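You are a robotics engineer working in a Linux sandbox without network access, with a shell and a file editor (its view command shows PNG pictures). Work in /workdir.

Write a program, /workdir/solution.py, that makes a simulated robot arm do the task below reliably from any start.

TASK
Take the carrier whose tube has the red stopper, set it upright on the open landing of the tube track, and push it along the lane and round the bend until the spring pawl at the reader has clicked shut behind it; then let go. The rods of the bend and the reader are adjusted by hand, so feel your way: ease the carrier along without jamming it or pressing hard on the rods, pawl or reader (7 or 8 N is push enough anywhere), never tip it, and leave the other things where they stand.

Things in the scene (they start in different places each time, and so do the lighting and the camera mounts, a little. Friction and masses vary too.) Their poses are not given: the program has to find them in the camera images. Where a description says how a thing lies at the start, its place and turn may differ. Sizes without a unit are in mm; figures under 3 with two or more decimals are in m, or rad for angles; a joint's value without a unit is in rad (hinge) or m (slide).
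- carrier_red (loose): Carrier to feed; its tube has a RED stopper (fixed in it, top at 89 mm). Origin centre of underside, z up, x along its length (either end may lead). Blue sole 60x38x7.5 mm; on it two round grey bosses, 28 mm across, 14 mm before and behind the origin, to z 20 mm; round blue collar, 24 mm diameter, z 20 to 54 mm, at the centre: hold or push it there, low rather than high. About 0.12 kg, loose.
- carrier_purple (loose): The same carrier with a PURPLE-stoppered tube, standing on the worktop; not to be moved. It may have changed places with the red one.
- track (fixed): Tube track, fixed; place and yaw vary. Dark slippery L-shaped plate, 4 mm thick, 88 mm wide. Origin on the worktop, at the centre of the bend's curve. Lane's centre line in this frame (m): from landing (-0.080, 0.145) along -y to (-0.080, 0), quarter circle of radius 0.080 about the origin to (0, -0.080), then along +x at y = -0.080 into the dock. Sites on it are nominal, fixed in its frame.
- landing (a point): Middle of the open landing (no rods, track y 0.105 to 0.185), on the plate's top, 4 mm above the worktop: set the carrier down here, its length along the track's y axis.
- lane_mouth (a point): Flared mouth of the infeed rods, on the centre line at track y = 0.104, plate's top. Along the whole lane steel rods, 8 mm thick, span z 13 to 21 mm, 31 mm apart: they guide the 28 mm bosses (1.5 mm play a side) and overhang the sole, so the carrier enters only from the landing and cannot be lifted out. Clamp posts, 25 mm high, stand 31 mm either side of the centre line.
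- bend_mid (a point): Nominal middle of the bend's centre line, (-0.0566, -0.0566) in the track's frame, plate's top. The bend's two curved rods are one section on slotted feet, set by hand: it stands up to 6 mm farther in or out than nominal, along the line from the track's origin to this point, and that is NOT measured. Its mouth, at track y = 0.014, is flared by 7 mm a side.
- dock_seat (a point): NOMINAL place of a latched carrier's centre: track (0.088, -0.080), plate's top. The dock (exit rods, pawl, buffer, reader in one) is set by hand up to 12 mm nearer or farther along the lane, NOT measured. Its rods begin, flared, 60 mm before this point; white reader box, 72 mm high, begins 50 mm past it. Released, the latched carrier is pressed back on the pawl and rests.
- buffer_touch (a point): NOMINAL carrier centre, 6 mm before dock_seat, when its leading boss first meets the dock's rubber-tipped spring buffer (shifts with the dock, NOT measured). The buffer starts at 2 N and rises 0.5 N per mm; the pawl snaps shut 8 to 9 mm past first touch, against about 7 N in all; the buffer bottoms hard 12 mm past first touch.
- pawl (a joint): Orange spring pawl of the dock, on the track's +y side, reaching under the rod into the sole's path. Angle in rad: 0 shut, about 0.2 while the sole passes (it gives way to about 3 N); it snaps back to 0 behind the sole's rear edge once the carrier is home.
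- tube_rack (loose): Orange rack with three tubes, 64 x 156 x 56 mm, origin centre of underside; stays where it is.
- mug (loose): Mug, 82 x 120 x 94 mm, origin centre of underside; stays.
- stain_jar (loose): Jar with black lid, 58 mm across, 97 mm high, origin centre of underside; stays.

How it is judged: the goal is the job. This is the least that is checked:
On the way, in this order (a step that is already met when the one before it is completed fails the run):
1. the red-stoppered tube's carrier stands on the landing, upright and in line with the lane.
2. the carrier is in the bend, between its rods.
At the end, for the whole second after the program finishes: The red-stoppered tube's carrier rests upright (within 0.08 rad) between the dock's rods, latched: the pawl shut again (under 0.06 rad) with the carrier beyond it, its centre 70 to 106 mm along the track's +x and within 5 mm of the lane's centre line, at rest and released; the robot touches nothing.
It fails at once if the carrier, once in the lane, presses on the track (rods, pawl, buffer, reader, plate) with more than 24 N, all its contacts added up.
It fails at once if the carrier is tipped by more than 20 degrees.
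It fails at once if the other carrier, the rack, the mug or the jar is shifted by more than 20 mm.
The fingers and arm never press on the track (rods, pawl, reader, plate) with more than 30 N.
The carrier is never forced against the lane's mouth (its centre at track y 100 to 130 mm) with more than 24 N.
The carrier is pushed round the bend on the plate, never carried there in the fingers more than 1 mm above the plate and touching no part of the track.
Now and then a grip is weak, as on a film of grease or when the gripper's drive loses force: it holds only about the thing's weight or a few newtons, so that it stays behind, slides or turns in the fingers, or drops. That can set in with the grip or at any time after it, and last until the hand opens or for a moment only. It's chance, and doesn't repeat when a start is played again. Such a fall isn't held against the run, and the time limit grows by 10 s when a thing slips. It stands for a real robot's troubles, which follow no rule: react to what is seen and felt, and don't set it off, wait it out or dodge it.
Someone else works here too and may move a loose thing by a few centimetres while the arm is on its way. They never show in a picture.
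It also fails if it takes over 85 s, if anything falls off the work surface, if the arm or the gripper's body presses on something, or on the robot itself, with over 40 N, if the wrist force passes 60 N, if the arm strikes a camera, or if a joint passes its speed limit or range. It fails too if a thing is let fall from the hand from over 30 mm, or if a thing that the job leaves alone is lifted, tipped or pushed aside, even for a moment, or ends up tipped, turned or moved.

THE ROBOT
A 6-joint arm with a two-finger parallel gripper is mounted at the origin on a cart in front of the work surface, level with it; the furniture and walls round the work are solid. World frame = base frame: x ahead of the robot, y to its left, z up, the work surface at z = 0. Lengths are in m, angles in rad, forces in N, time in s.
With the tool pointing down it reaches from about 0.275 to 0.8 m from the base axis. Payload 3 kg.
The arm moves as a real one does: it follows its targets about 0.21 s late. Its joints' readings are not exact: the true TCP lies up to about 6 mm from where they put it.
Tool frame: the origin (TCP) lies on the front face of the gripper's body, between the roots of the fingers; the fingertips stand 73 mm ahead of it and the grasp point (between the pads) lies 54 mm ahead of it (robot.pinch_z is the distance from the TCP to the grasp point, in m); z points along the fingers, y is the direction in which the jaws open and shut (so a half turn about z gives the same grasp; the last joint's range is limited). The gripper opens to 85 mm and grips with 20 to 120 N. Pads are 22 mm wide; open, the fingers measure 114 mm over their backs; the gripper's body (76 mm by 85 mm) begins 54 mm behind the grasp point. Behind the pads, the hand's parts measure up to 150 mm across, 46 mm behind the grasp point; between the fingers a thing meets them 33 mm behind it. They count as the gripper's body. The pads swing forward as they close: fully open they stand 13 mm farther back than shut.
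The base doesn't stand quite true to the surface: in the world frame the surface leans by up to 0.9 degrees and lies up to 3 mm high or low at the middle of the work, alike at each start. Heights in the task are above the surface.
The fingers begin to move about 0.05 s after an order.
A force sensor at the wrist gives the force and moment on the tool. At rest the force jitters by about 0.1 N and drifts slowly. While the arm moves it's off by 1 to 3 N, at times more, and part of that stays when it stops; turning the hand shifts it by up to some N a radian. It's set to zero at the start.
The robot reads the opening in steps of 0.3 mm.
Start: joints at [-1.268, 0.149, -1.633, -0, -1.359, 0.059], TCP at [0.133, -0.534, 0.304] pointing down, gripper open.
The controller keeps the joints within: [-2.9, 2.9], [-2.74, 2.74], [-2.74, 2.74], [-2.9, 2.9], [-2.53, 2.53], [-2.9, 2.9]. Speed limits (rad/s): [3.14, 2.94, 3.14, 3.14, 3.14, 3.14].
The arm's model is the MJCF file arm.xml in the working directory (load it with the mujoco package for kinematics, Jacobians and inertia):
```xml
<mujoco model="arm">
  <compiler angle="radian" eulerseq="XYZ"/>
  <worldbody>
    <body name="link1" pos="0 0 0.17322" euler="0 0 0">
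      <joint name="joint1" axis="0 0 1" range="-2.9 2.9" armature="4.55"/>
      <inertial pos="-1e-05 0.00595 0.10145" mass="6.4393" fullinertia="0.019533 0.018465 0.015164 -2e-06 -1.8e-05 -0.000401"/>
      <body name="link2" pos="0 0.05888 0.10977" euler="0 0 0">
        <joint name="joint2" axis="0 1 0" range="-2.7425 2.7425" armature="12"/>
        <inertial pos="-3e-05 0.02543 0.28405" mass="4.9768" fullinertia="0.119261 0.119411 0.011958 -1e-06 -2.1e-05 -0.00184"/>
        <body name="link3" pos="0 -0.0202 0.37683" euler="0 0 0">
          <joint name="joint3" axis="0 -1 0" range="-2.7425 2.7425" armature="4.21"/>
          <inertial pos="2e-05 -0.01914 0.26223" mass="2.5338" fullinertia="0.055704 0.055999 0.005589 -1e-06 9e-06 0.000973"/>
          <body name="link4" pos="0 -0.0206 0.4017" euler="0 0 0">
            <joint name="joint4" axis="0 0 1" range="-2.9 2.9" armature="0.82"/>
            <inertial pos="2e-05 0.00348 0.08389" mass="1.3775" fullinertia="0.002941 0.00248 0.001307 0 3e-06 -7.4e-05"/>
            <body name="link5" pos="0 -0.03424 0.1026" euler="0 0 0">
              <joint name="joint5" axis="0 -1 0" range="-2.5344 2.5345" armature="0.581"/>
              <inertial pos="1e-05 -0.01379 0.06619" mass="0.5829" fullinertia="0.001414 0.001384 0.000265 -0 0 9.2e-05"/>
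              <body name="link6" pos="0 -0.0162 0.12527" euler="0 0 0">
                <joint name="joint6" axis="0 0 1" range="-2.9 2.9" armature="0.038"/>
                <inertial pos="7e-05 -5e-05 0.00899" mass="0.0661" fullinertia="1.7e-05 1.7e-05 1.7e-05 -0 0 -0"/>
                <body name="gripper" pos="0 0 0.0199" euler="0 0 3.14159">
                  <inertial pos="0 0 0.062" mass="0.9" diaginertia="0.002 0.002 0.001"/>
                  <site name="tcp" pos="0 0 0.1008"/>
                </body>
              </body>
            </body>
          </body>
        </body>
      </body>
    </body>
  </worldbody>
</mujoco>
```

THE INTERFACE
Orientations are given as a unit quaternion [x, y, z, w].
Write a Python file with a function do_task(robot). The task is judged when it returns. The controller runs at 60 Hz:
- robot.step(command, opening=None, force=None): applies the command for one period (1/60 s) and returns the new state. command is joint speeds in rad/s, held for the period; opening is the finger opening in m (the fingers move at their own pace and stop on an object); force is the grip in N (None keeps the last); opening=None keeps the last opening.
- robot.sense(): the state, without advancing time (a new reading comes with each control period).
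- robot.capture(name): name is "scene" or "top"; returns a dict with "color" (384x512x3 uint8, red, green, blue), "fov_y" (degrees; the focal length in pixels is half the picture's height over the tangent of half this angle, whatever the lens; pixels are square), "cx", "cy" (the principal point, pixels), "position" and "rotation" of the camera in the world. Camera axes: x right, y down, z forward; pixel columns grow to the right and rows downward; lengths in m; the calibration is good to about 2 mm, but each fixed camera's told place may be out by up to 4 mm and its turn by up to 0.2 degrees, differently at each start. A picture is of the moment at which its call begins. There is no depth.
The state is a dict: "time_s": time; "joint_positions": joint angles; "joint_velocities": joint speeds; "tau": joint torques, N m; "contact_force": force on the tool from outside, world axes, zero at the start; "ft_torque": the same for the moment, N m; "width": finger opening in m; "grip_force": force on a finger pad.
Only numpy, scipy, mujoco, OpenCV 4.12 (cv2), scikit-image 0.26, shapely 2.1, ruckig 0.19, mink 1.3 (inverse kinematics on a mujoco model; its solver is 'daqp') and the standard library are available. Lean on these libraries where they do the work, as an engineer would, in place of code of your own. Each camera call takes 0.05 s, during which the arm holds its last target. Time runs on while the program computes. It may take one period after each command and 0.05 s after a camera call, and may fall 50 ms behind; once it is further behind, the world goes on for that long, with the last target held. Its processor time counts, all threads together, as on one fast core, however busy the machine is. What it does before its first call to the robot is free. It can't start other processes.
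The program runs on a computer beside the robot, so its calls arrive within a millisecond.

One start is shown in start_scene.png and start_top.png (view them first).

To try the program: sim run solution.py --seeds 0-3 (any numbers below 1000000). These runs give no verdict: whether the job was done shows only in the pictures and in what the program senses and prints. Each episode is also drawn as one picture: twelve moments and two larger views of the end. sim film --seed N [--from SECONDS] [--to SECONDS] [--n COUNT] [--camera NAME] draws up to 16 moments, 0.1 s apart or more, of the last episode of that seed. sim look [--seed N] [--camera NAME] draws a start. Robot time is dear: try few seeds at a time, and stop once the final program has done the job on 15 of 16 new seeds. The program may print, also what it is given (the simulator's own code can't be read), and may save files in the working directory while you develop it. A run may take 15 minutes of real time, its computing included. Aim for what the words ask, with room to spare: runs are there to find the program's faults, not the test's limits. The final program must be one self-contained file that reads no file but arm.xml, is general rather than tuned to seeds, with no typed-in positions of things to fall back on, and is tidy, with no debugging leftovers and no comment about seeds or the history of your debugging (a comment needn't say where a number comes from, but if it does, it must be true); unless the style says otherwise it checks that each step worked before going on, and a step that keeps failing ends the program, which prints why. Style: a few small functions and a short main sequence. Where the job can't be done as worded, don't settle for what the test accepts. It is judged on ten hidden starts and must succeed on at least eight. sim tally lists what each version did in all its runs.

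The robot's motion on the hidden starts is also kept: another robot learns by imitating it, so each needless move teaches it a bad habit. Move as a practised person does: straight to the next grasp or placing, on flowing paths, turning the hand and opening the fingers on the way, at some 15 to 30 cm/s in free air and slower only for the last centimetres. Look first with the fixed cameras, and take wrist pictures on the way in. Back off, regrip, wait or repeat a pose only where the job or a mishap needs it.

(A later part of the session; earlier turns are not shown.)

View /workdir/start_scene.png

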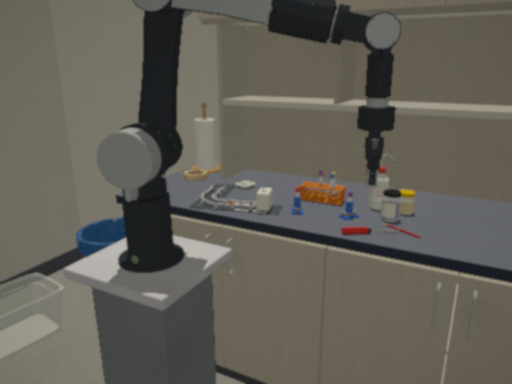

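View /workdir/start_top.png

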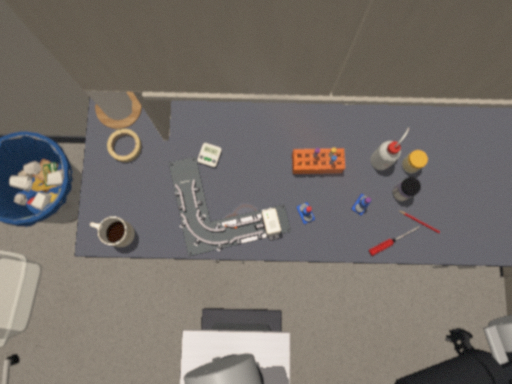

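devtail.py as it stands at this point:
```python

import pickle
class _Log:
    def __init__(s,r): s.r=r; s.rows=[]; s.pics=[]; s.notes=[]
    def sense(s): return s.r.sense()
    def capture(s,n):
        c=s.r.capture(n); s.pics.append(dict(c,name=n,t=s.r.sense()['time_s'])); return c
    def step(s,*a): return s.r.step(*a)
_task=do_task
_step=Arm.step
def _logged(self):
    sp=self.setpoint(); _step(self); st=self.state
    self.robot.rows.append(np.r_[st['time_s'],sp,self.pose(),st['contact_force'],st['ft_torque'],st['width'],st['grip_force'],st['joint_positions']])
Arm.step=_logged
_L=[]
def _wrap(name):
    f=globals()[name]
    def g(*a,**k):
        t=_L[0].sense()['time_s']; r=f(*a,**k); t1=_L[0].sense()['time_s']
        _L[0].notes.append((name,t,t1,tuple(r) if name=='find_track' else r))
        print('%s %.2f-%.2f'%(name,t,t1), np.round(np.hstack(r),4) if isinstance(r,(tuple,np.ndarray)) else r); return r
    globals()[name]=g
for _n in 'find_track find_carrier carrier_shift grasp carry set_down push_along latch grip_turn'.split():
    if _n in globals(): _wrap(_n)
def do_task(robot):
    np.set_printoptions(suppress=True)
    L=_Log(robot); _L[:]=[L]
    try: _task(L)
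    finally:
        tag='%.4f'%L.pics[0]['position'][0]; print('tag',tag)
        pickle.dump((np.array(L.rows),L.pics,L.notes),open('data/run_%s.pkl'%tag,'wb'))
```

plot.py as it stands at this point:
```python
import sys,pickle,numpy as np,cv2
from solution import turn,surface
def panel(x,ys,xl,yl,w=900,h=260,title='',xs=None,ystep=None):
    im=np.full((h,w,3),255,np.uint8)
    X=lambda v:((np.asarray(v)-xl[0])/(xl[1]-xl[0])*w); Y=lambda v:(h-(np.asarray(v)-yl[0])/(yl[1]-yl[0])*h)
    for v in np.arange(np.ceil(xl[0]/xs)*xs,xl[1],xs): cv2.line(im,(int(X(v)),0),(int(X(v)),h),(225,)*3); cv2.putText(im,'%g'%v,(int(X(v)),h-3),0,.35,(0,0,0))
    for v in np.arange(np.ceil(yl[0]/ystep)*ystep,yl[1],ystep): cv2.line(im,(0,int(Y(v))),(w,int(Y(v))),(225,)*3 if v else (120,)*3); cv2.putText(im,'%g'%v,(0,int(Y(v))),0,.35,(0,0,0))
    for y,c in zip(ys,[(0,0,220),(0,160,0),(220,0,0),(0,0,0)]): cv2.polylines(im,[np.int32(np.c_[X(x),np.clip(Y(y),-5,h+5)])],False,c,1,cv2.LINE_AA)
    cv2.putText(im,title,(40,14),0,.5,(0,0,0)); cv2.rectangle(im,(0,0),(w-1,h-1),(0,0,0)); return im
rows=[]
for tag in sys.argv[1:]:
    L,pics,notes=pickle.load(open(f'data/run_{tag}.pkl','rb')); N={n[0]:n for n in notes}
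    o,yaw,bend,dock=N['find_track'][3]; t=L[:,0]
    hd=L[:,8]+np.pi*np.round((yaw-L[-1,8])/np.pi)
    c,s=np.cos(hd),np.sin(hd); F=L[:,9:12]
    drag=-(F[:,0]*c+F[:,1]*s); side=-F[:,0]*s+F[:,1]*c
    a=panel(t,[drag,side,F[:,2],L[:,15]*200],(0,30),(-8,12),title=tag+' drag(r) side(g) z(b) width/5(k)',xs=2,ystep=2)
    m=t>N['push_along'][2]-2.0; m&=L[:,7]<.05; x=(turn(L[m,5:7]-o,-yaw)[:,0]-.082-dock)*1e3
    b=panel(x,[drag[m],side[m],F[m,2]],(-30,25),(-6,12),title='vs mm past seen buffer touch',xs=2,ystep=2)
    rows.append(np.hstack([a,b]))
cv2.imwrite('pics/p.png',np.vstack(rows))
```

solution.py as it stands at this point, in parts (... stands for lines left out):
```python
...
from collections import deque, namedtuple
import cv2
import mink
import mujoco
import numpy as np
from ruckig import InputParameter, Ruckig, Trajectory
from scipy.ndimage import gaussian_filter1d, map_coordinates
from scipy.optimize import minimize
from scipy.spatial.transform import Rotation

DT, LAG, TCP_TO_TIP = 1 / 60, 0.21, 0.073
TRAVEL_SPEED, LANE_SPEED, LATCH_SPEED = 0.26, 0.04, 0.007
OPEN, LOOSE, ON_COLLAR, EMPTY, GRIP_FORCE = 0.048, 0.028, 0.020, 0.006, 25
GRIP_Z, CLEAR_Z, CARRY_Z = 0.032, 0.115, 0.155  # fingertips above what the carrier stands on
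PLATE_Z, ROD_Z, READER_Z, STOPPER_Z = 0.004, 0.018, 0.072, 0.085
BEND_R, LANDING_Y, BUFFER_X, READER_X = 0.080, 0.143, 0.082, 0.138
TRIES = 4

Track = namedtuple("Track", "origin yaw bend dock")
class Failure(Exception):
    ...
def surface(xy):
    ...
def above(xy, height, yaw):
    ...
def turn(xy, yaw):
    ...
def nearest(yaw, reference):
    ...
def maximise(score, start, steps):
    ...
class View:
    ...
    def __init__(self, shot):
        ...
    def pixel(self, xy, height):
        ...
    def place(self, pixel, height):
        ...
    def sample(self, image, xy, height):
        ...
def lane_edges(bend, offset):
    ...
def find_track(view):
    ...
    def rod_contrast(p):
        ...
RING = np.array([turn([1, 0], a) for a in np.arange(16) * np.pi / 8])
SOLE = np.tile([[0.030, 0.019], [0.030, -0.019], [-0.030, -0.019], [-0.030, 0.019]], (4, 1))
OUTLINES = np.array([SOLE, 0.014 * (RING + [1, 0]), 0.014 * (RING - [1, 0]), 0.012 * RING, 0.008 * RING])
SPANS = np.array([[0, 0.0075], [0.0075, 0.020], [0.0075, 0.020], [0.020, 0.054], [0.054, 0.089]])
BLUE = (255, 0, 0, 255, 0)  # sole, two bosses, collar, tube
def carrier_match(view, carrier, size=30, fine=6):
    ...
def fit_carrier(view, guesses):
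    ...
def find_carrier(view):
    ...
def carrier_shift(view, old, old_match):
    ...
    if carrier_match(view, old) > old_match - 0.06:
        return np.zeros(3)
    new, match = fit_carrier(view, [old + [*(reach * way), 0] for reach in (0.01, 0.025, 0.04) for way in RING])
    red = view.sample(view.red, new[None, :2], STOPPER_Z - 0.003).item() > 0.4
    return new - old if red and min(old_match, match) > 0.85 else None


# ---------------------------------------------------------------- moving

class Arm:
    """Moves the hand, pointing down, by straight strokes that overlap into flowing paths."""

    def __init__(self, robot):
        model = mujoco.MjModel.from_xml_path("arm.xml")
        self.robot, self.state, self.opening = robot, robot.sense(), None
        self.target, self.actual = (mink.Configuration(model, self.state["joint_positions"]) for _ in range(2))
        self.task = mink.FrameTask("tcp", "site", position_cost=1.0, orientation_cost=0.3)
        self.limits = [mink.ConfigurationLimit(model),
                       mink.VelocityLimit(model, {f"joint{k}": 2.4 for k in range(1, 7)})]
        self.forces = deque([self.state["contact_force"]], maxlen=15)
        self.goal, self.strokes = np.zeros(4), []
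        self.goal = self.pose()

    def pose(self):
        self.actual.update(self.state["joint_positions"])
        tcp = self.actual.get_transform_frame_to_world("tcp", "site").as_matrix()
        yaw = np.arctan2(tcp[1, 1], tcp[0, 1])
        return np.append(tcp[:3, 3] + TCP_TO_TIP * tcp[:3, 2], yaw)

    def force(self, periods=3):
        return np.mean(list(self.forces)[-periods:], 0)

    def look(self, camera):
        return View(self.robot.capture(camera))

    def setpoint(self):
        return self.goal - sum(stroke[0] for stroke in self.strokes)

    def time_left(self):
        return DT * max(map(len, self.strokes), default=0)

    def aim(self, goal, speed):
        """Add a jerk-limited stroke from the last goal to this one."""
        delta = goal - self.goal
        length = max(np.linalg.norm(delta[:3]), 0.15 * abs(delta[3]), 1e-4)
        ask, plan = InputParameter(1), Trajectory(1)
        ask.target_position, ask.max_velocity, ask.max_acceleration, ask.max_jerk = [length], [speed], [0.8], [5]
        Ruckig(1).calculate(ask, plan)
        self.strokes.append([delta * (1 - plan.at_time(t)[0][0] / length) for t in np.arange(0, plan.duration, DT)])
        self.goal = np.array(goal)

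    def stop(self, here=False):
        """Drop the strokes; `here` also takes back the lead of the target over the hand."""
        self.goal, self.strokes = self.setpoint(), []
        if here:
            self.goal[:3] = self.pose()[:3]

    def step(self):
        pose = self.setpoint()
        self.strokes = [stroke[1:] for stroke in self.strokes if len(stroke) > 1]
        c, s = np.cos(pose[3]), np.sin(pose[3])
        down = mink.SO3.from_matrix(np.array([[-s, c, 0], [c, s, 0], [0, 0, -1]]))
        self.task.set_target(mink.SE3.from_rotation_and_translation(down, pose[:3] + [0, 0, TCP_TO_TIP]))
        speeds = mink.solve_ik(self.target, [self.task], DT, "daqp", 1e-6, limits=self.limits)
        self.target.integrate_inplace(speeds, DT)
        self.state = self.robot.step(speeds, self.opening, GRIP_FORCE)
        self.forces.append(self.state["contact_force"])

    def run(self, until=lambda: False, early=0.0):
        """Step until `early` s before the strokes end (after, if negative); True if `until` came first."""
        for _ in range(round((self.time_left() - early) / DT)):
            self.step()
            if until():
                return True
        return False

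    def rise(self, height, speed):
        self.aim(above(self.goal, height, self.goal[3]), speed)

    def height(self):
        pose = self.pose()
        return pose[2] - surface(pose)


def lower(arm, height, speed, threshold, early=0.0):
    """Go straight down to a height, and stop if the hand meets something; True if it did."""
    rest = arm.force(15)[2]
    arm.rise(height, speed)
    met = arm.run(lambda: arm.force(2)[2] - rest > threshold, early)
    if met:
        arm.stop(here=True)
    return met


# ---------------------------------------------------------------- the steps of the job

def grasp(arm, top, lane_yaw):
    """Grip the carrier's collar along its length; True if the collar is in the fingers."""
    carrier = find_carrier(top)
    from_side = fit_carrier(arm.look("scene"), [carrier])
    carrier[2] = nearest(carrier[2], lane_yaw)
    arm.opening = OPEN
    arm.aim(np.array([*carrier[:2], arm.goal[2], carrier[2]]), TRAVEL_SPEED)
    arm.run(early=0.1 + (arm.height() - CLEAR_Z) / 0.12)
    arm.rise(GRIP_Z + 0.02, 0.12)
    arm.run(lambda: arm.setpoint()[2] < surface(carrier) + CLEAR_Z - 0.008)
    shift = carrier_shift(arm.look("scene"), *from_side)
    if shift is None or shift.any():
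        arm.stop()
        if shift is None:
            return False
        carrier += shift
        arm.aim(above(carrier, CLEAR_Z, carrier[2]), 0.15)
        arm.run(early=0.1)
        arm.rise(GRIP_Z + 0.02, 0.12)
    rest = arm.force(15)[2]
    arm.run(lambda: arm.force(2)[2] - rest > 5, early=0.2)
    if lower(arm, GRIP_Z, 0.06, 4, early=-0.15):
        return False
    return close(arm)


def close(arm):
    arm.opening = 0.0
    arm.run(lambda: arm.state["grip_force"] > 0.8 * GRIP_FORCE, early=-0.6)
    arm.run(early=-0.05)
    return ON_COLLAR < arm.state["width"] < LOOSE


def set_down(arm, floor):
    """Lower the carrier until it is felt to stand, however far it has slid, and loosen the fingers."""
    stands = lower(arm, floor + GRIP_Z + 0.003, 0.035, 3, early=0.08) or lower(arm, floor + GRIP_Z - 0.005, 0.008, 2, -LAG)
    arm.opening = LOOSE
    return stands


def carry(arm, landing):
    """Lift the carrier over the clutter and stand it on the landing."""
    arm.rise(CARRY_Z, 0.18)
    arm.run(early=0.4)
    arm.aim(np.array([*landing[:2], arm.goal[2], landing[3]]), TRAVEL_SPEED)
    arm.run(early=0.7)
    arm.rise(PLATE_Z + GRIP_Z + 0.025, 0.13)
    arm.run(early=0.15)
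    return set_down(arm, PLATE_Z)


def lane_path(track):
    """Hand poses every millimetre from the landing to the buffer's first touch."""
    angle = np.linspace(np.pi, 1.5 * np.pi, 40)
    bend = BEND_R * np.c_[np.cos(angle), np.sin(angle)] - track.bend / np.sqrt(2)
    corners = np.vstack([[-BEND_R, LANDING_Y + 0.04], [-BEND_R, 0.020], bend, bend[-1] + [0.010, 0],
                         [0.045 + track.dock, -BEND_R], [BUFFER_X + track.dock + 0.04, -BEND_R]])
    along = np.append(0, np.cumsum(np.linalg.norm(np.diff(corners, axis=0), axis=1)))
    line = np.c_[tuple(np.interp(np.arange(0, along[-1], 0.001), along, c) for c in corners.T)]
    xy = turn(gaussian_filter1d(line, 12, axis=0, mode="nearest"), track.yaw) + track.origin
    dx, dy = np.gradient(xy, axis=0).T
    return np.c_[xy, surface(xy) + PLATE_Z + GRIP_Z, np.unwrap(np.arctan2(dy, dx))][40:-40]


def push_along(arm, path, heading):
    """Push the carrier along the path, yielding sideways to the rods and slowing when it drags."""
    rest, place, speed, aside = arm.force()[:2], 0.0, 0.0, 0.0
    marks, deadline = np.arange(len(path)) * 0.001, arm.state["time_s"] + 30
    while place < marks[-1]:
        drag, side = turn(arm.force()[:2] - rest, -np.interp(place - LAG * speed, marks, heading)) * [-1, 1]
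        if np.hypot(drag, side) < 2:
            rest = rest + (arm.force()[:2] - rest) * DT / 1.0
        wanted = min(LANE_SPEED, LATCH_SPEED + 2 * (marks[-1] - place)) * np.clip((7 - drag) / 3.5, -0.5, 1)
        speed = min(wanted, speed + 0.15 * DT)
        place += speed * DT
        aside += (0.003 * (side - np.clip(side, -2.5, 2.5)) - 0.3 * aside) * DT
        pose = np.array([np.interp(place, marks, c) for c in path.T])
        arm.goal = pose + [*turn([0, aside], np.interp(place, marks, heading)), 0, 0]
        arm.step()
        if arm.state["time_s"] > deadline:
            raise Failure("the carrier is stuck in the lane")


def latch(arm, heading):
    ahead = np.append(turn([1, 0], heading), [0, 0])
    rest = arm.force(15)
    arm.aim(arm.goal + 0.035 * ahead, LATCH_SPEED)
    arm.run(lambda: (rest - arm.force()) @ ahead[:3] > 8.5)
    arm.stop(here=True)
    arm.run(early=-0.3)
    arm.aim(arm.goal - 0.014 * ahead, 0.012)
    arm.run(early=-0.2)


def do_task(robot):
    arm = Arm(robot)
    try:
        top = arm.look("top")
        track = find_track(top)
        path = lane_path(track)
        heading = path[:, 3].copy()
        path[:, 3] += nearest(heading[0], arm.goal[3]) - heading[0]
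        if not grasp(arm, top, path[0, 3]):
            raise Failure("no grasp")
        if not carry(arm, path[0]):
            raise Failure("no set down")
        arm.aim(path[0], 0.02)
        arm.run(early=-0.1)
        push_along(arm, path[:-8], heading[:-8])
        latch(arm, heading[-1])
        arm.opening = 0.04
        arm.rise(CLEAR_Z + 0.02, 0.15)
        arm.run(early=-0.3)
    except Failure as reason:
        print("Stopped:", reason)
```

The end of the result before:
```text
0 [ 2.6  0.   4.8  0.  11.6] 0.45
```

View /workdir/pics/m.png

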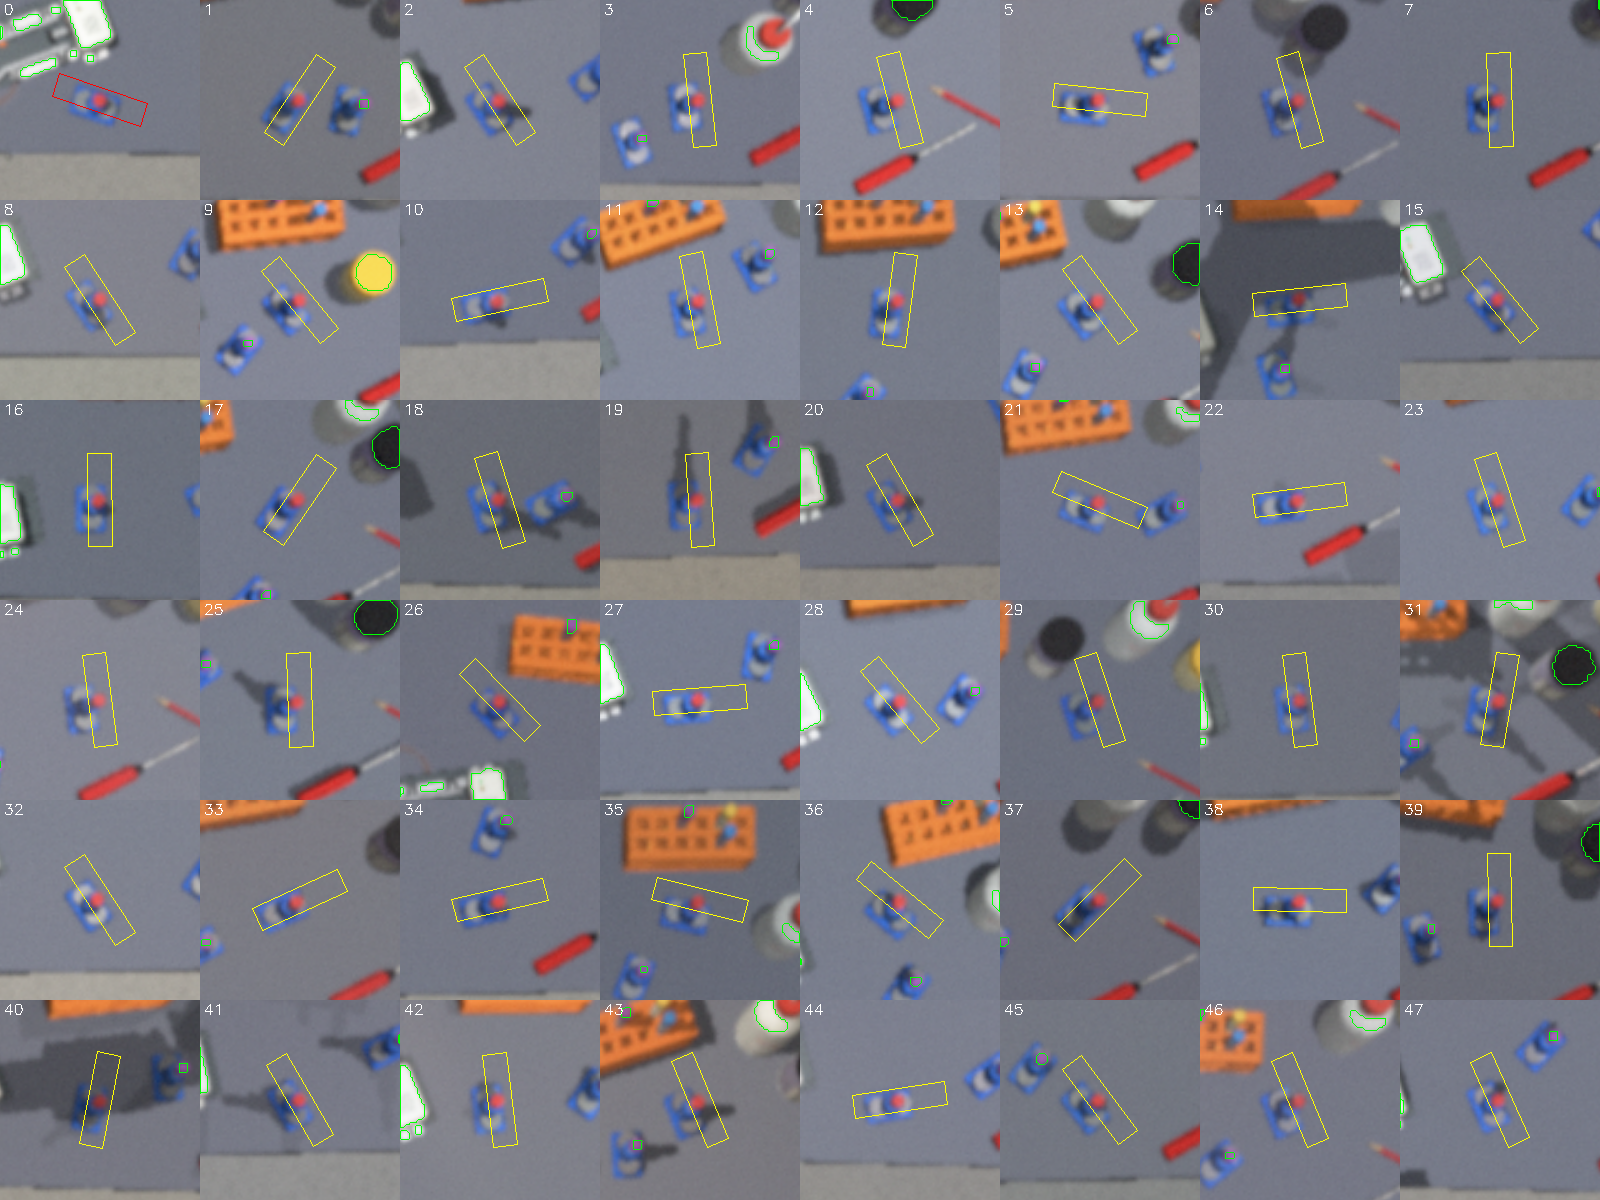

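```bash
cd /workdir; python - <<'E'
s=open('solution.py').read()
s=s[:s.index('# ---------------------------------------------------------------- moving')]+'''# ---------------------------------------------------------------- moving

class Arm:
    """Moves the hand, pointing down, by straight strokes that overlap into flowing paths."""

    def __init__(self, robot):
        model = mujoco.MjModel.from_xml_path("arm.xml")
        self.robot, self.state, self.opening = robot, robot.sense(), None
        self.target, self.actual = (mink.Configuration(model, self.state["joint_positions"]) for _ in range(2))
        self.task = mink.FrameTask("tcp", "site", position_cost=1.0, orientation_cost=0.3)
        self.limits = [mink.ConfigurationLimit(model, min_distance_from_limits=0.05),
                       mink.VelocityLimit(model, {f"joint{k}": 2.4 for k in range(1, 7)})]
        self.forces = deque([self.state["contact_force"]], maxlen=15)
        self.goal, self.strokes = self.pose(), []

    def pose(self):
        self.actual.update(self.state["joint_positions"])
        tcp = self.actual.get_transform_frame_to_world("tcp", "site").as_matrix()
        return np.append(tcp[:3, 3] + TCP_TO_TIP * tcp[:3, 2], np.arctan2(tcp[1, 1], tcp[0, 1]))

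    def force(self, periods=3):
        return np.mean(list(self.forces)[-periods:], 0)

    def slipped(self):
        return self.state["width"] < ON_COLLAR

    def empty(self):
        return self.state["width"] < EMPTY

    def look(self, camera):
        return View(self.robot.capture(camera))

    def setpoint(self):
        return self.goal - sum(stroke[0] for stroke in self.strokes)

    def aim(self, goal, speed):
        """Add a jerk-limited stroke from the last goal to this one."""
        delta = goal - self.goal
        length = max(np.linalg.norm(delta[:3]), 0.15 * abs(delta[3]), 1e-4)
        ask, plan = InputParameter(1), Trajectory(1)
        ask.target_position, ask.max_velocity, ask.max_acceleration, ask.max_jerk = [length], [speed], [0.8], [5]
        Ruckig(1).calculate(ask, plan)
        self.strokes.append([delta * (1 - plan.at_time(t)[0][0] / length) for t in np.arange(0, plan.duration, DT)])
        self.goal = np.array(goal)

    def aim_height(self, height, speed):
        self.aim(above(self.goal, height, self.goal[3]), speed)

    def aim_across(self, xy, yaw):
        self.aim(np.array([xy[0], xy[1], self.goal[2], yaw]), TRAVEL_SPEED)

    def stop(self, here=False):
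        """Drop the strokes; `here` also takes back the lead of the target over the hand."""
        self.goal, self.strokes = self.setpoint(), []
        if here:
            self.goal[:3] = self.pose()[:3]

    def step(self):
        pose = self.setpoint()
        self.strokes = [stroke[1:] for stroke in self.strokes if len(stroke) > 1]
        c, s = np.cos(pose[3]), np.sin(pose[3])
        down = mink.SO3.from_matrix(np.array([[-s, c, 0], [c, s, 0], [0, 0, -1]]))
        self.task.set_target(mink.SE3.from_rotation_and_translation(down, pose[:3] + [0, 0, TCP_TO_TIP]))
        speeds = mink.solve_ik(self.target, [self.task], DT, "daqp", 1e-6, limits=self.limits)
        self.target.integrate_inplace(speeds, DT)
        self.state = self.robot.step(speeds, self.opening, GRIP_FORCE)
        self.forces.append(self.state["contact_force"])

    def run(self, until=lambda: False, early=0.0, extra=0.0):
        """Step till `early` s before or `extra` s after the strokes end; True if `until` came first."""
        for _ in range(max(map(len, self.strokes), default=0) + round((extra - early) / DT)):
            self.step()
            if until():
                return True
        return False

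    def feel_down(self, threshold, **timing):
        """Run the strokes, but stop if the hand comes down on something; True if it did."""
        rest = self.force(15)[2]
        met = self.run(lambda: self.force(2)[2] - rest > threshold, **timing)
        if met:
            self.stop(here=True)
        return met


# ---------------------------------------------------------------- the steps of the job

def reach(arm, top, lane_yaw):
    """Bring the fingers over the carrier, in line with it, and check on the way that it is still there."""
    carrier = find_carrier(top)
    carrier[2] = nearest(carrier[2], lane_yaw)
    from_side = fit_carrier(arm.look("scene"), [carrier])
    arm.opening = OPEN
    arm.aim_across(carrier, carrier[2])
    arm.run(early=0.1 + (arm.goal[2] - CLEAR_Z) / DOWN_SPEED)
    arm.aim_height(GRIP_Z + 0.025, DOWN_SPEED)
    arm.run(lambda: arm.setpoint()[2] < surface(carrier) + CLEAR_Z - 0.005)
    shift = carrier_shift(arm.look("scene"), *from_side)
    if shift is None:
        return False
    if shift.any():
        print("The carrier has been moved; following it.")
        arm.stop()
        arm.aim(above(carrier + shift, CLEAR_Z, carrier[2] + shift[2]), 0.15)
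        arm.run(early=0.1)
        arm.aim_height(GRIP_Z + 0.025, DOWN_SPEED)
    return not arm.feel_down(5, early=0.25)


def grip(arm):
    """Finish the way down and close the fingers; True if the collar is between them."""
    arm.aim_height(GRIP_Z, 0.06)
    if arm.feel_down(5, extra=0.12):
        return False
    arm.opening = 0.0
    arm.run(lambda: arm.state["grip_force"] > 0.8 * GRIP_FORCE, extra=0.5)
    return ON_COLLAR < arm.state["width"] < LOOSE


def set_down(arm, floor):
    """Lower the carrier until it is felt to stand, however far it has slid, and loosen the fingers."""
    arm.aim_height(floor + GRIP_Z + 0.002, 0.035)
    if not arm.feel_down(3.5, early=0.05):
        arm.aim_height(floor + GRIP_Z - 0.007, 0.008)
        if not arm.feel_down(2.5, extra=LAG):
            return False
    arm.opening = OPEN if arm.slipped() else LOOSE
    arm.run(extra=0.25 if arm.slipped() else 0.1)
    return True


def pick_up(arm):
    """Grip and start the lift; if the collar slides out of the fingers, go down and grip again."""
    for _ in range(TRIES):
        if not grip(arm):
            return False
        arm.aim_height(CARRY_Z, 0.18)
        if not arm.run(arm.slipped, early=0.4):
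            return True
        print("The carrier slipped on lifting.")
        arm.stop(here=True)
        arm.run(extra=LAG)
        if arm.empty() or not set_down(arm, 0):
            return False
    return False


def place(arm, landing):
    """Carry the carrier over the clutter and stand it on the landing; True if it stands there."""
    arm.aim_across(landing, landing[3])
    if not arm.run(arm.slipped, early=0.7):
        arm.aim_height(PLATE_Z + GRIP_Z + 0.025, DOWN_SPEED)
        arm.run(arm.slipped, early=0.15)
    if arm.slipped():
        print("The carrier slipped on the way.")
        arm.aim_height(max(arm.setpoint()[2] + 0.03, CLEAR_Z), DOWN_SPEED)  # held by the tube, it hangs lower
        if arm.run(arm.empty, early=0.2):
            return False
        arm.aim_height(CLEAR_Z - 0.01, DOWN_SPEED)
        arm.run(arm.empty, early=0.15)
    if arm.empty() or not set_down(arm, PLATE_Z):
        return False
    arm.aim(landing, 0.05)
    if arm.feel_down(5):
        return False
    arm.opening = LOOSE
    return True


def look_again(arm):
    """Let go and draw the hand back towards the base, out of the top camera's way."""
    if arm.opening == 0.0 and not arm.empty() and arm.goal[2] > surface(arm.goal) + CLEAR_Z:
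        raise Failure("the carrier hangs in the fingers and cannot be set down")
    arm.opening = OPEN
    arm.goal, arm.strokes = arm.setpoint(), []
    arm.aim_height(0.21, 0.2)
    arm.run(early=0.3)
    arm.aim_across(0.31 * arm.goal[:2] / np.linalg.norm(arm.goal[:2]), arm.goal[3])
    arm.run(extra=LAG)
    return arm.look("top")


def lane_path(track):
    """Poses every millimetre from the landing to just short of the buffer, heading along the lane."""
    angle = np.linspace(np.pi, 1.5 * np.pi, 40)
    bend = BEND_R * np.c_[np.cos(angle), np.sin(angle)] - track.bend / np.sqrt(2)
    corners = np.vstack([[-BEND_R, LANDING_Y + 0.04], [-BEND_R, 0.020], bend, bend[-1] + [0.010, 0],
                         [0.045 + track.dock, -BEND_R], [BUFFER_X + track.dock + 0.04, -BEND_R]])
    along = np.append(0, np.cumsum(np.linalg.norm(np.diff(corners, axis=0), axis=1)))
    line = np.c_[tuple(np.interp(np.arange(0, along[-1], 0.001), along, c) for c in corners.T)]
    xy = turn(gaussian_filter1d(line, 12, axis=0, mode="nearest"), track.yaw) + track.origin
    dx, dy = np.gradient(xy, axis=0).T
    return np.c_[xy, surface(xy) + PLATE_Z + GRIP_Z, np.unwrap(np.arctan2(dy, dx))][40:-46]


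def push_along(arm, path, hand_turn):
    """Push the carrier down the lane, giving way sideways to the rods and easing off when it drags."""
    marks = 0.001 * np.arange(len(path))
    zero, last = arm.force()[:2], path[0]
    lead, speed, aside = 0.0, 0.0, 0.0
    for _ in range(round(25 / DT)):
        reached = np.argmin(np.linalg.norm(path[:, :2] - arm.pose()[:2], axis=1))
        here = path[reached]
        drift = 30 * np.linalg.norm(here[:2] - last[:2]) + 6 * abs(here[3] - last[3])  # only a moving sensor drifts
        zero, last = zero + np.clip(0.15 * (arm.force()[:2] - zero), -drift, drift), here
        ahead, side = turn(arm.force(2)[:2] - zero, -here[3])
        if -ahead > 5.5:
            lead, speed = min(lead, marks[reached]), 0.0
        wanted = min(LANE_SPEED * np.clip((5.5 + ahead) / 3, 0.15, 1), LATCH_SPEED + 2.5 * (marks[-1] - lead))
        speed = min(wanted, speed + 0.15 * DT)
        lead += speed * DT
        aside = np.clip(aside + 0.004 * (side - np.clip(side, -2, 2)) * DT, -0.012, 0.012)
        pose = np.array([np.interp(lead, marks, column) for column in path.T])
        arm.goal = pose + [*turn([0, aside], pose[3]), 0, hand_turn]
        arm.step()
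        if lead >= marks[-1]:
            return
    raise Failure("the carrier is stuck in the lane")


def latch(arm, heading):
    """Press the buffer in until the pawl snaps, then ease off; True if the pawl holds the carrier."""
    way = np.append(turn([1, 0], heading), [0, 0])
    rest, touch, peak = arm.force(15), arm.pose() @ way, 0.0

    def push(periods):
        return (rest - arm.force(periods)) @ way[:3]

    def home():
        nonlocal touch, peak
        if push(4) < 1.2:
            touch, peak = arm.pose() @ way, 0.0
        peak = max(peak, push(4))
        snapped = arm.pose() @ way - touch > 0.008 and push(2) < peak - 1.2
        return snapped or push(3) > 8.5

    arm.aim(arm.goal + 0.035 * way, LATCH_SPEED)
    if not arm.run(home):
        raise Failure("no buffer was felt in the dock")
    arm.stop(here=push(3) > 8)
    arm.run(extra=LAG)
    sprung = arm.pose() @ way - touch > 0.008
    arm.opening = LOOSE + 0.002
    arm.aim(arm.goal - 0.006 * way, 0.02)
    arm.run(extra=0.3)
    if sprung and push(4) < 1.0:
        return True
    arm.aim(arm.goal - 0.012 * way, 0.02)
    arm.run(extra=0.5)
    return False


def let_go(arm):
    arm.opening = 0.038
    arm.run(extra=0.1)
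    arm.aim_height(CLEAR_Z + 0.015, 0.15)
    arm.run(extra=LAG)


def feed(arm):
    top = arm.look("top")
    path = lane_path(find_track(top))
    hand_turn = nearest(path[0, 3], arm.goal[3]) - path[0, 3]
    landing = path[0] + [0, 0, 0, hand_turn]
    for _ in range(TRIES):
        if reach(arm, top, landing[3]) and pick_up(arm) and place(arm, landing):
            break
        top = look_again(arm)
    else:
        raise Failure("the carrier could not be brought to the landing")
    push_along(arm, path, hand_turn)
    latched = any(latch(arm, path[-1, 3]) for _ in range(TRIES))
    let_go(arm)
    if not latched:
        raise Failure("the pawl does not hold the carrier")


def do_task(robot):
    try:
        feed(Arm(robot))
        print("The carrier is latched at the reader.")
    except Failure as reason:
        print(f"Stopped: {reason}.")
'''
s=s.replace("TRAVEL_SPEED, LANE_SPEED, LATCH_SPEED = 0.26, 0.04, 0.007","TRAVEL_SPEED, DOWN_SPEED, LANE_SPEED, LATCH_SPEED = 0.26, 0.12, 0.045, 0.007")
s=s.replace("    arm.goal, arm.strokes = arm.setpoint(), []\n    arm.aim_height(0.21","    arm.stop()\n    arm.aim_height(0.21")
open('solution.py','w').write(s)
E
sed -i "s/grasp carry set_down push_along latch grip_turn/reach pick_up place look_again set_down push_along latch/" devtail.py
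sed -i "s/if isinstance(r,(tuple,np.ndarray)) else r)/if isinstance(r,(tuple,np.ndarray)) else ('' if isinstance(r,View) else r))/; s/tuple(r) if name=='find_track' else r))/tuple(r) if name=='find_track' else (None if isinstance(r,View) else r)))/" devtail.py
cat solution.py devtail.py > dev.py; sim run dev.py --seeds 2-5
```

```text
seed 2: stopped at 25.32 s: the force at the wrist passed 60 N (25.32 s, 0.25 s of it while the program computed)
  peaks (forces smoothed over 0.04 s; joint_speed as a share of its limit): {'wrist_N': 60.34, 'joint_speed': 0.21}; upsets: ['carrier_red was moved 19 mm at 2.3 s']
  printed:
    find_track 0.05-0.14 [ 0.5097  0.0456  5.1621 -0.0038  0.0002]
    find_carrier 0.14-0.19 [ 0.4948 -0.2444  0.5973]
    carrier_shift 2.69-2.75 [ 0.016  -0.0092  0.0012]
    The carrier has been moved; following it.
    reach 0.14-3.70 True
    pick_up 3.70-5.38 True
    set_down 7.87-9.25 True
    place 5.38-9.45 True
    push_along 9.45-17.53 None
    latch 17.53-22.53 False
    tag 0.3309
seed 3: stopped at 24.03 s: the force at the wrist passed 60 N (24.03 s, 0.08 s of it while the program computed)
  peaks (forces smoothed over 0.04 s; joint_speed as a share of its limit): {'wrist_N': 60.45, 'joint_speed': 0.2}; upsets: ['carrier_red was moved 25 mm at 1.4 s']
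  printed:
    find_track 0.05-0.13 [ 0.5008  0.092   4.8386 -0.0022 -0.0022]
    find_carrier 0.13-0.13 [ 0.4589 -0.3187  0.1129]
    carrier_shift 2.30-2.30 [-0.0135  0.0206 -0.0055]
    The carrier has been moved; following it.
    reach 0.13-3.30 True
    pick_up 3.30-4.98 True
    set_down 7.78-9.15 True
    place 4.98-9.35 True
    push_along 9.35-17.42 None
    latch 17.42-21.52 False
    tag 0.3463
seed 4: stopped at 25.27 s: the force at the wrist passed 60 N (25.27 s, 0.16 s of it while the program computed)
  peaks (forces smoothed over 0.04 s; joint_speed as a share of its limit): {'wrist_N': 60.27, 'joint_speed': 0.21}
  printed:
    find_track 0.05-0.15 [ 0.4973  0.0628  5.1522  0.0012 -0.0058]
    find_carrier 0.15-0.21 [ 0.4875 -0.4265  0.2572]
    carrier_shift 2.27-2.27 [0. 0. 0.]
    reach 0.15-2.62 True
    pick_up 2.62-4.31 True
    set_down 7.53-8.96 True
    place 4.31-9.12 True
    push_along 9.12-17.24 None
    latch 17.24-22.57 False
    tag 0.3477
seed 5: stopped at 24.17 s: the force at the wrist passed 60 N (24.17 s, 0.15 s of it while the program computed)
  peaks (forces smoothed over 0.04 s; joint_speed as a share of its limit): {'wrist_N': 60.61, 'joint_speed': 0.36}
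  printed:
    find_track 0.05-0.15 [ 0.5167  0.014   4.8899 -0.0054 -0.004 ]
    find_carrier 0.15-0.20 [ 0.4738 -0.3314  1.4662]
    carrier_shift 2.38-2.38 [0. 0. 0.]
    reach 0.15-2.72 True
    pick_up 2.72-4.40 True
    set_down 7.02-8.38 True
    place 4.40-8.58 True
    push_along 8.58-16.53 None
    latch 16.53-21.57 False
    tag 0.3219
seed 2 drawn, picture: /workdir/pics/film_19_2.png
seed 3 drawn, picture: /workdir/pics/film_19_3.png
seed 4 drawn, picture: /workdir/pics/film_19_4.png
seed 5 drawn, picture: /workdir/pics/film_19_5.png
4 run
```

```bash
cd /workdir; sed -i "s/N={n\[0\]:n for n in notes}/N={n[0]:n for n in notes}; L=L[L[:,0]<float(__import__('os').environ.get('T',99))]/" plot.py; python plot.py 0.3309 0.3463 0.3477 0.3219
```

View /workdir/pics/p.png

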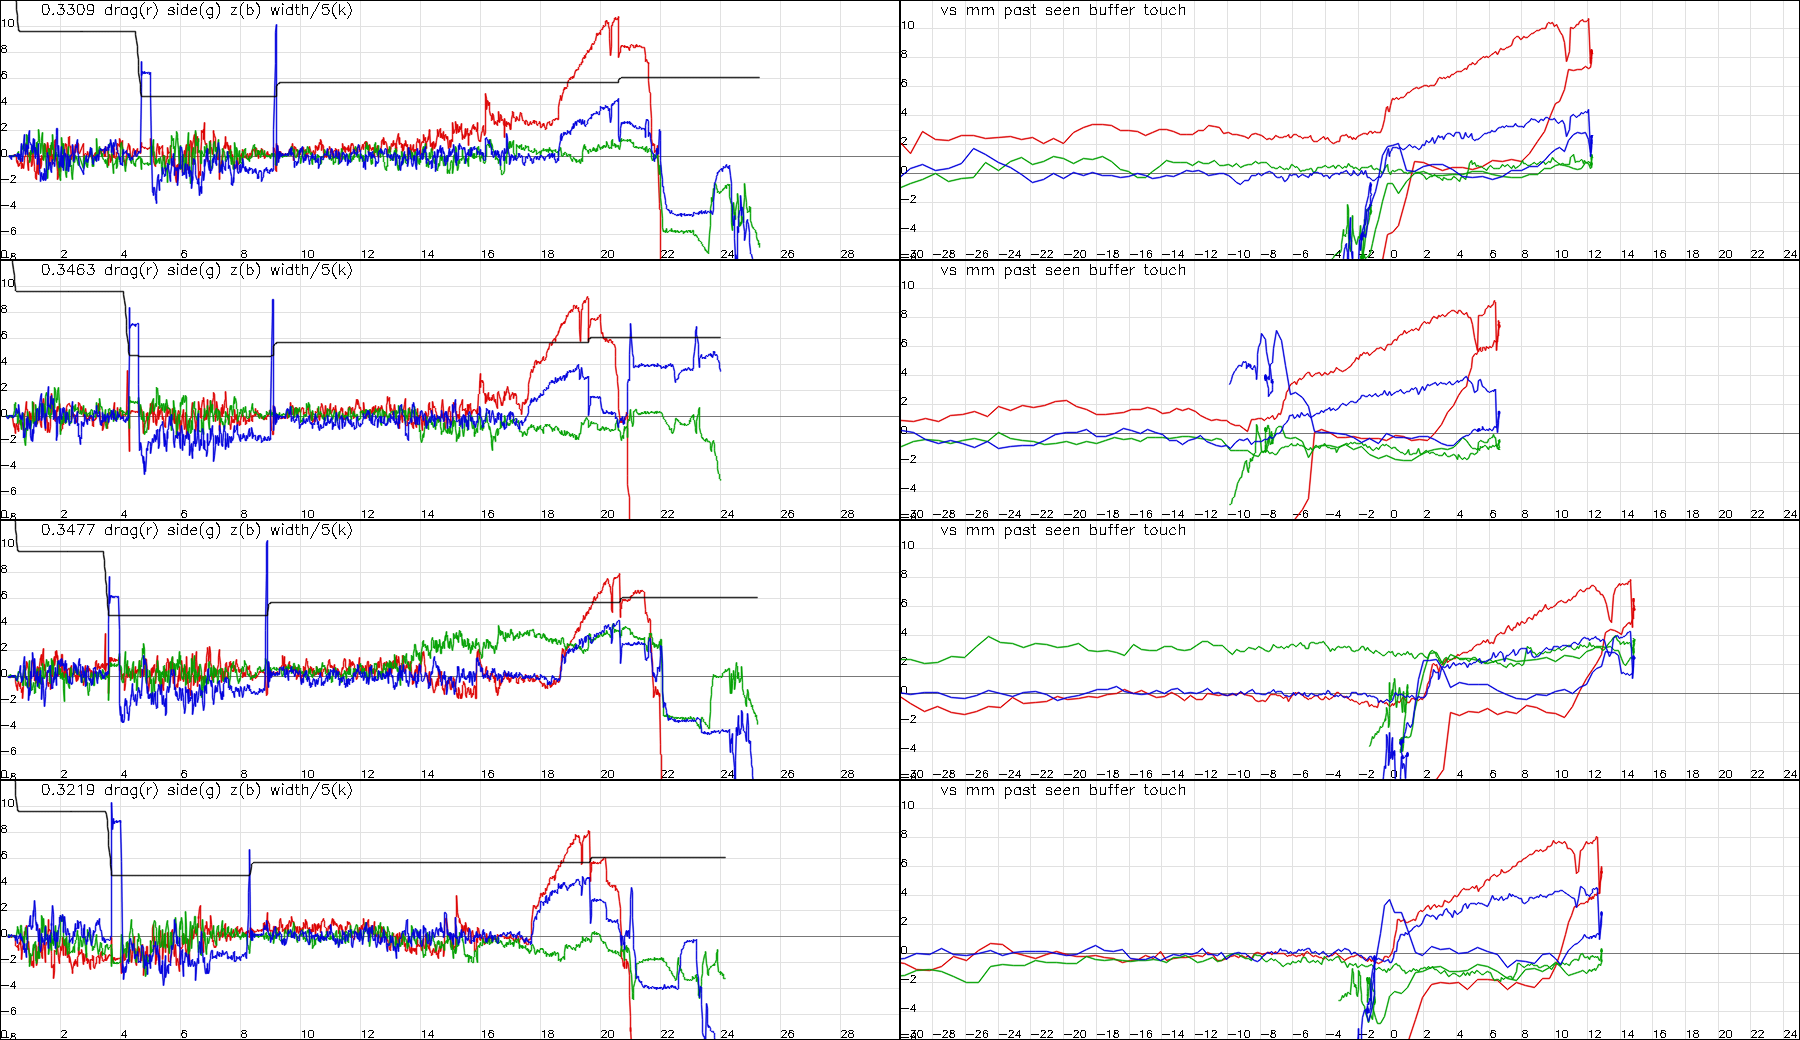

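```bash
cd /workdir; python - <<'E'
s=open('solution.py').read()
def rep(a,b):
    global s
    assert s.count(a)==1,a
    s=s.replace(a,b)
rep(s[s.index('def latch('):s.index('def feed(')],'''def latch(arm, heading):
    """Press the buffer in until the pawl snaps, then open the fingers to feel whether it holds."""
    way = np.append(turn([1, 0], heading), [0, 0])
    rest, touch, peak = arm.force(15), arm.pose() @ way, 0.0

    def push(periods):
        return (rest - arm.force(periods)) @ way[:3]

    def home():
        nonlocal touch, peak
        if push(4) < 1.2:
            touch, peak = arm.pose() @ way, 0.0
        peak = max(peak, push(4))
        snapped = arm.pose() @ way - touch > 0.009 and push(2) < peak - 1.2
        return snapped or push(2) > 9

    for _ in range(TRIES):
        arm.ease_fingers(LOOSE)
        arm.aim(arm.goal + 0.032 * way, LATCH_SPEED)
        if not arm.run(home):
            raise Failure("no buffer was felt in the dock")
        arm.stop(here=push(2) > 9)
        arm.run(extra=LAG)
        sprung, peak = arm.pose() @ way - touch > 0.008, 0.0
        arm.ease_fingers(RELEASED)
        arm.run(extra=0.1)
        if sprung and push(4) < 1.0:
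            return
    raise Failure("the pawl does not hold the carrier")


def let_go(arm):
    arm.ease_fingers(RELEASED)
    arm.aim_height(CLEAR_Z + 0.015, 0.15)
    arm.run(extra=LAG)


''')
rep('''    push_along(arm, path, hand_turn)
    latched = any(latch(arm, path[-1, 3]) for _ in range(TRIES))
    let_go(arm)
    if not latched:
        raise Failure("the pawl does not hold the carrier")
''','''    push_along(arm, path, hand_turn)
    latch(arm, path[-1, 3])
    let_go(arm)
''')
rep('''def let_go(arm):
    arm.ease_fingers(RELEASED)
    arm.aim_height(CLEAR_Z + 0.015, 0.15)
    arm.run(extra=LAG)


''','')
rep('''    let_go(arm)
''','''    arm.aim_height(CLEAR_Z + 0.015, 0.15)
    arm.run(extra=LAG)
''')
rep('''    def feel_down(''','''    def ease_fingers(self, opening):
        for self.opening in np.linspace(self.opening, opening, round(abs(opening - self.opening) / (0.04 * DT))):
            self.step()

    def feel_down(''')
rep('''OPEN, LOOSE, ON_COLLAR, EMPTY, GRIP_FORCE = 0.048, 0.028, 0.020, 0.006, 25''','''OPEN, RELEASED, LOOSE, ON_COLLAR, EMPTY = 0.048, 0.042, 0.028, 0.020, 0.006  # gaps between the pads
GRIP_FORCE = 25''')
rep(s[s.index('def set_down('):s.index('def pick_up(')],'''def set_down(arm, floor):
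    """Lower the carrier until it stands, however far it has slid, and loosen the fingers; False if it is gone."""
    arm.aim_height(floor + GRIP_Z + 0.002, 0.035)
    if not arm.feel_down(6, early=0.05):
        arm.aim_height(floor + GRIP_Z - 0.005, 0.008)  # a weak grip just slides down the collar
        arm.feel_down(2.5, extra=LAG)
    if arm.empty():
        return False
    arm.opening, pause = (OPEN, 0.25) if arm.slipped() else (LOOSE, 0.1)
    arm.run(extra=pause)
    return True


''')
rep('''    if arm.opening == 0.0 and not arm.empty() and arm.goal[2] > surface(arm.goal) + CLEAR_Z:
        raise Failure("the carrier hangs in the fingers and cannot be set down")
''','')
open('solution.py','w').write(s)
E
cat solution.py devtail.py > dev.py; sim run dev.py --seeds 2-3; python plot.py 0.3309 0.3463
```

View /workdir/pics/p.png

```text
seed 2: ran (23.44 s, 0.17 s of it while the program computed)
  peaks (forces smoothed over 0.04 s; joint_speed as a share of its limit): {'wrist_N': 10.22, 'joint_speed': 0.21}; upsets: ['carrier_red was moved 19 mm at 2.2 s']
  printed:
    find_track 0.05-0.11 [ 0.5097  0.0456  5.1621 -0.0038  0.0002]
    find_carrier 0.11-0.16 [ 0.4948 -0.2444  0.5973]
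    carrier_shift 2.61-2.67 [ 0.0159 -0.0092  0.0015]
    The carrier has been moved; following it.
    reach 0.11-3.62 True
    pick_up 3.62-5.31 True
    set_down 7.79-9.18 True
    place 5.31-9.38 True
    push_along 9.38-17.46 None
    latch 17.46-20.94 None
    The carrier is latched at the reader.
    tag 0.3309
seed 3: ran (22.66 s, 0.23 s of it while the program computed)
  peaks (forces smoothed over 0.04 s; joint_speed as a share of its limit): {'wrist_N': 9.55, 'joint_speed': 0.2}; upsets: ['carrier_red was moved 25 mm at 1.5 s']
  printed:
    find_track 0.05-0.15 [ 0.5008  0.092   4.8386 -0.0022 -0.0022]
    find_carrier 0.15-0.15 [ 0.4589 -0.3187  0.1129]
    carrier_shift 2.37-2.44 [-0.0136  0.0205 -0.0065]
    The carrier has been moved; following it.
    reach 0.15-3.44 True
    pick_up 3.44-5.12 True
    set_down 7.92-9.28 True
    place 5.12-9.49 True
    push_along 9.49-17.57 None
    latch 17.57-20.16 None
    The carrier is latched at the reader.
    tag 0.3463
seed 2 drawn, picture: /workdir/pics/film_21_2.png
seed 3 drawn, picture: /workdir/pics/film_21_3.png
2 run
```

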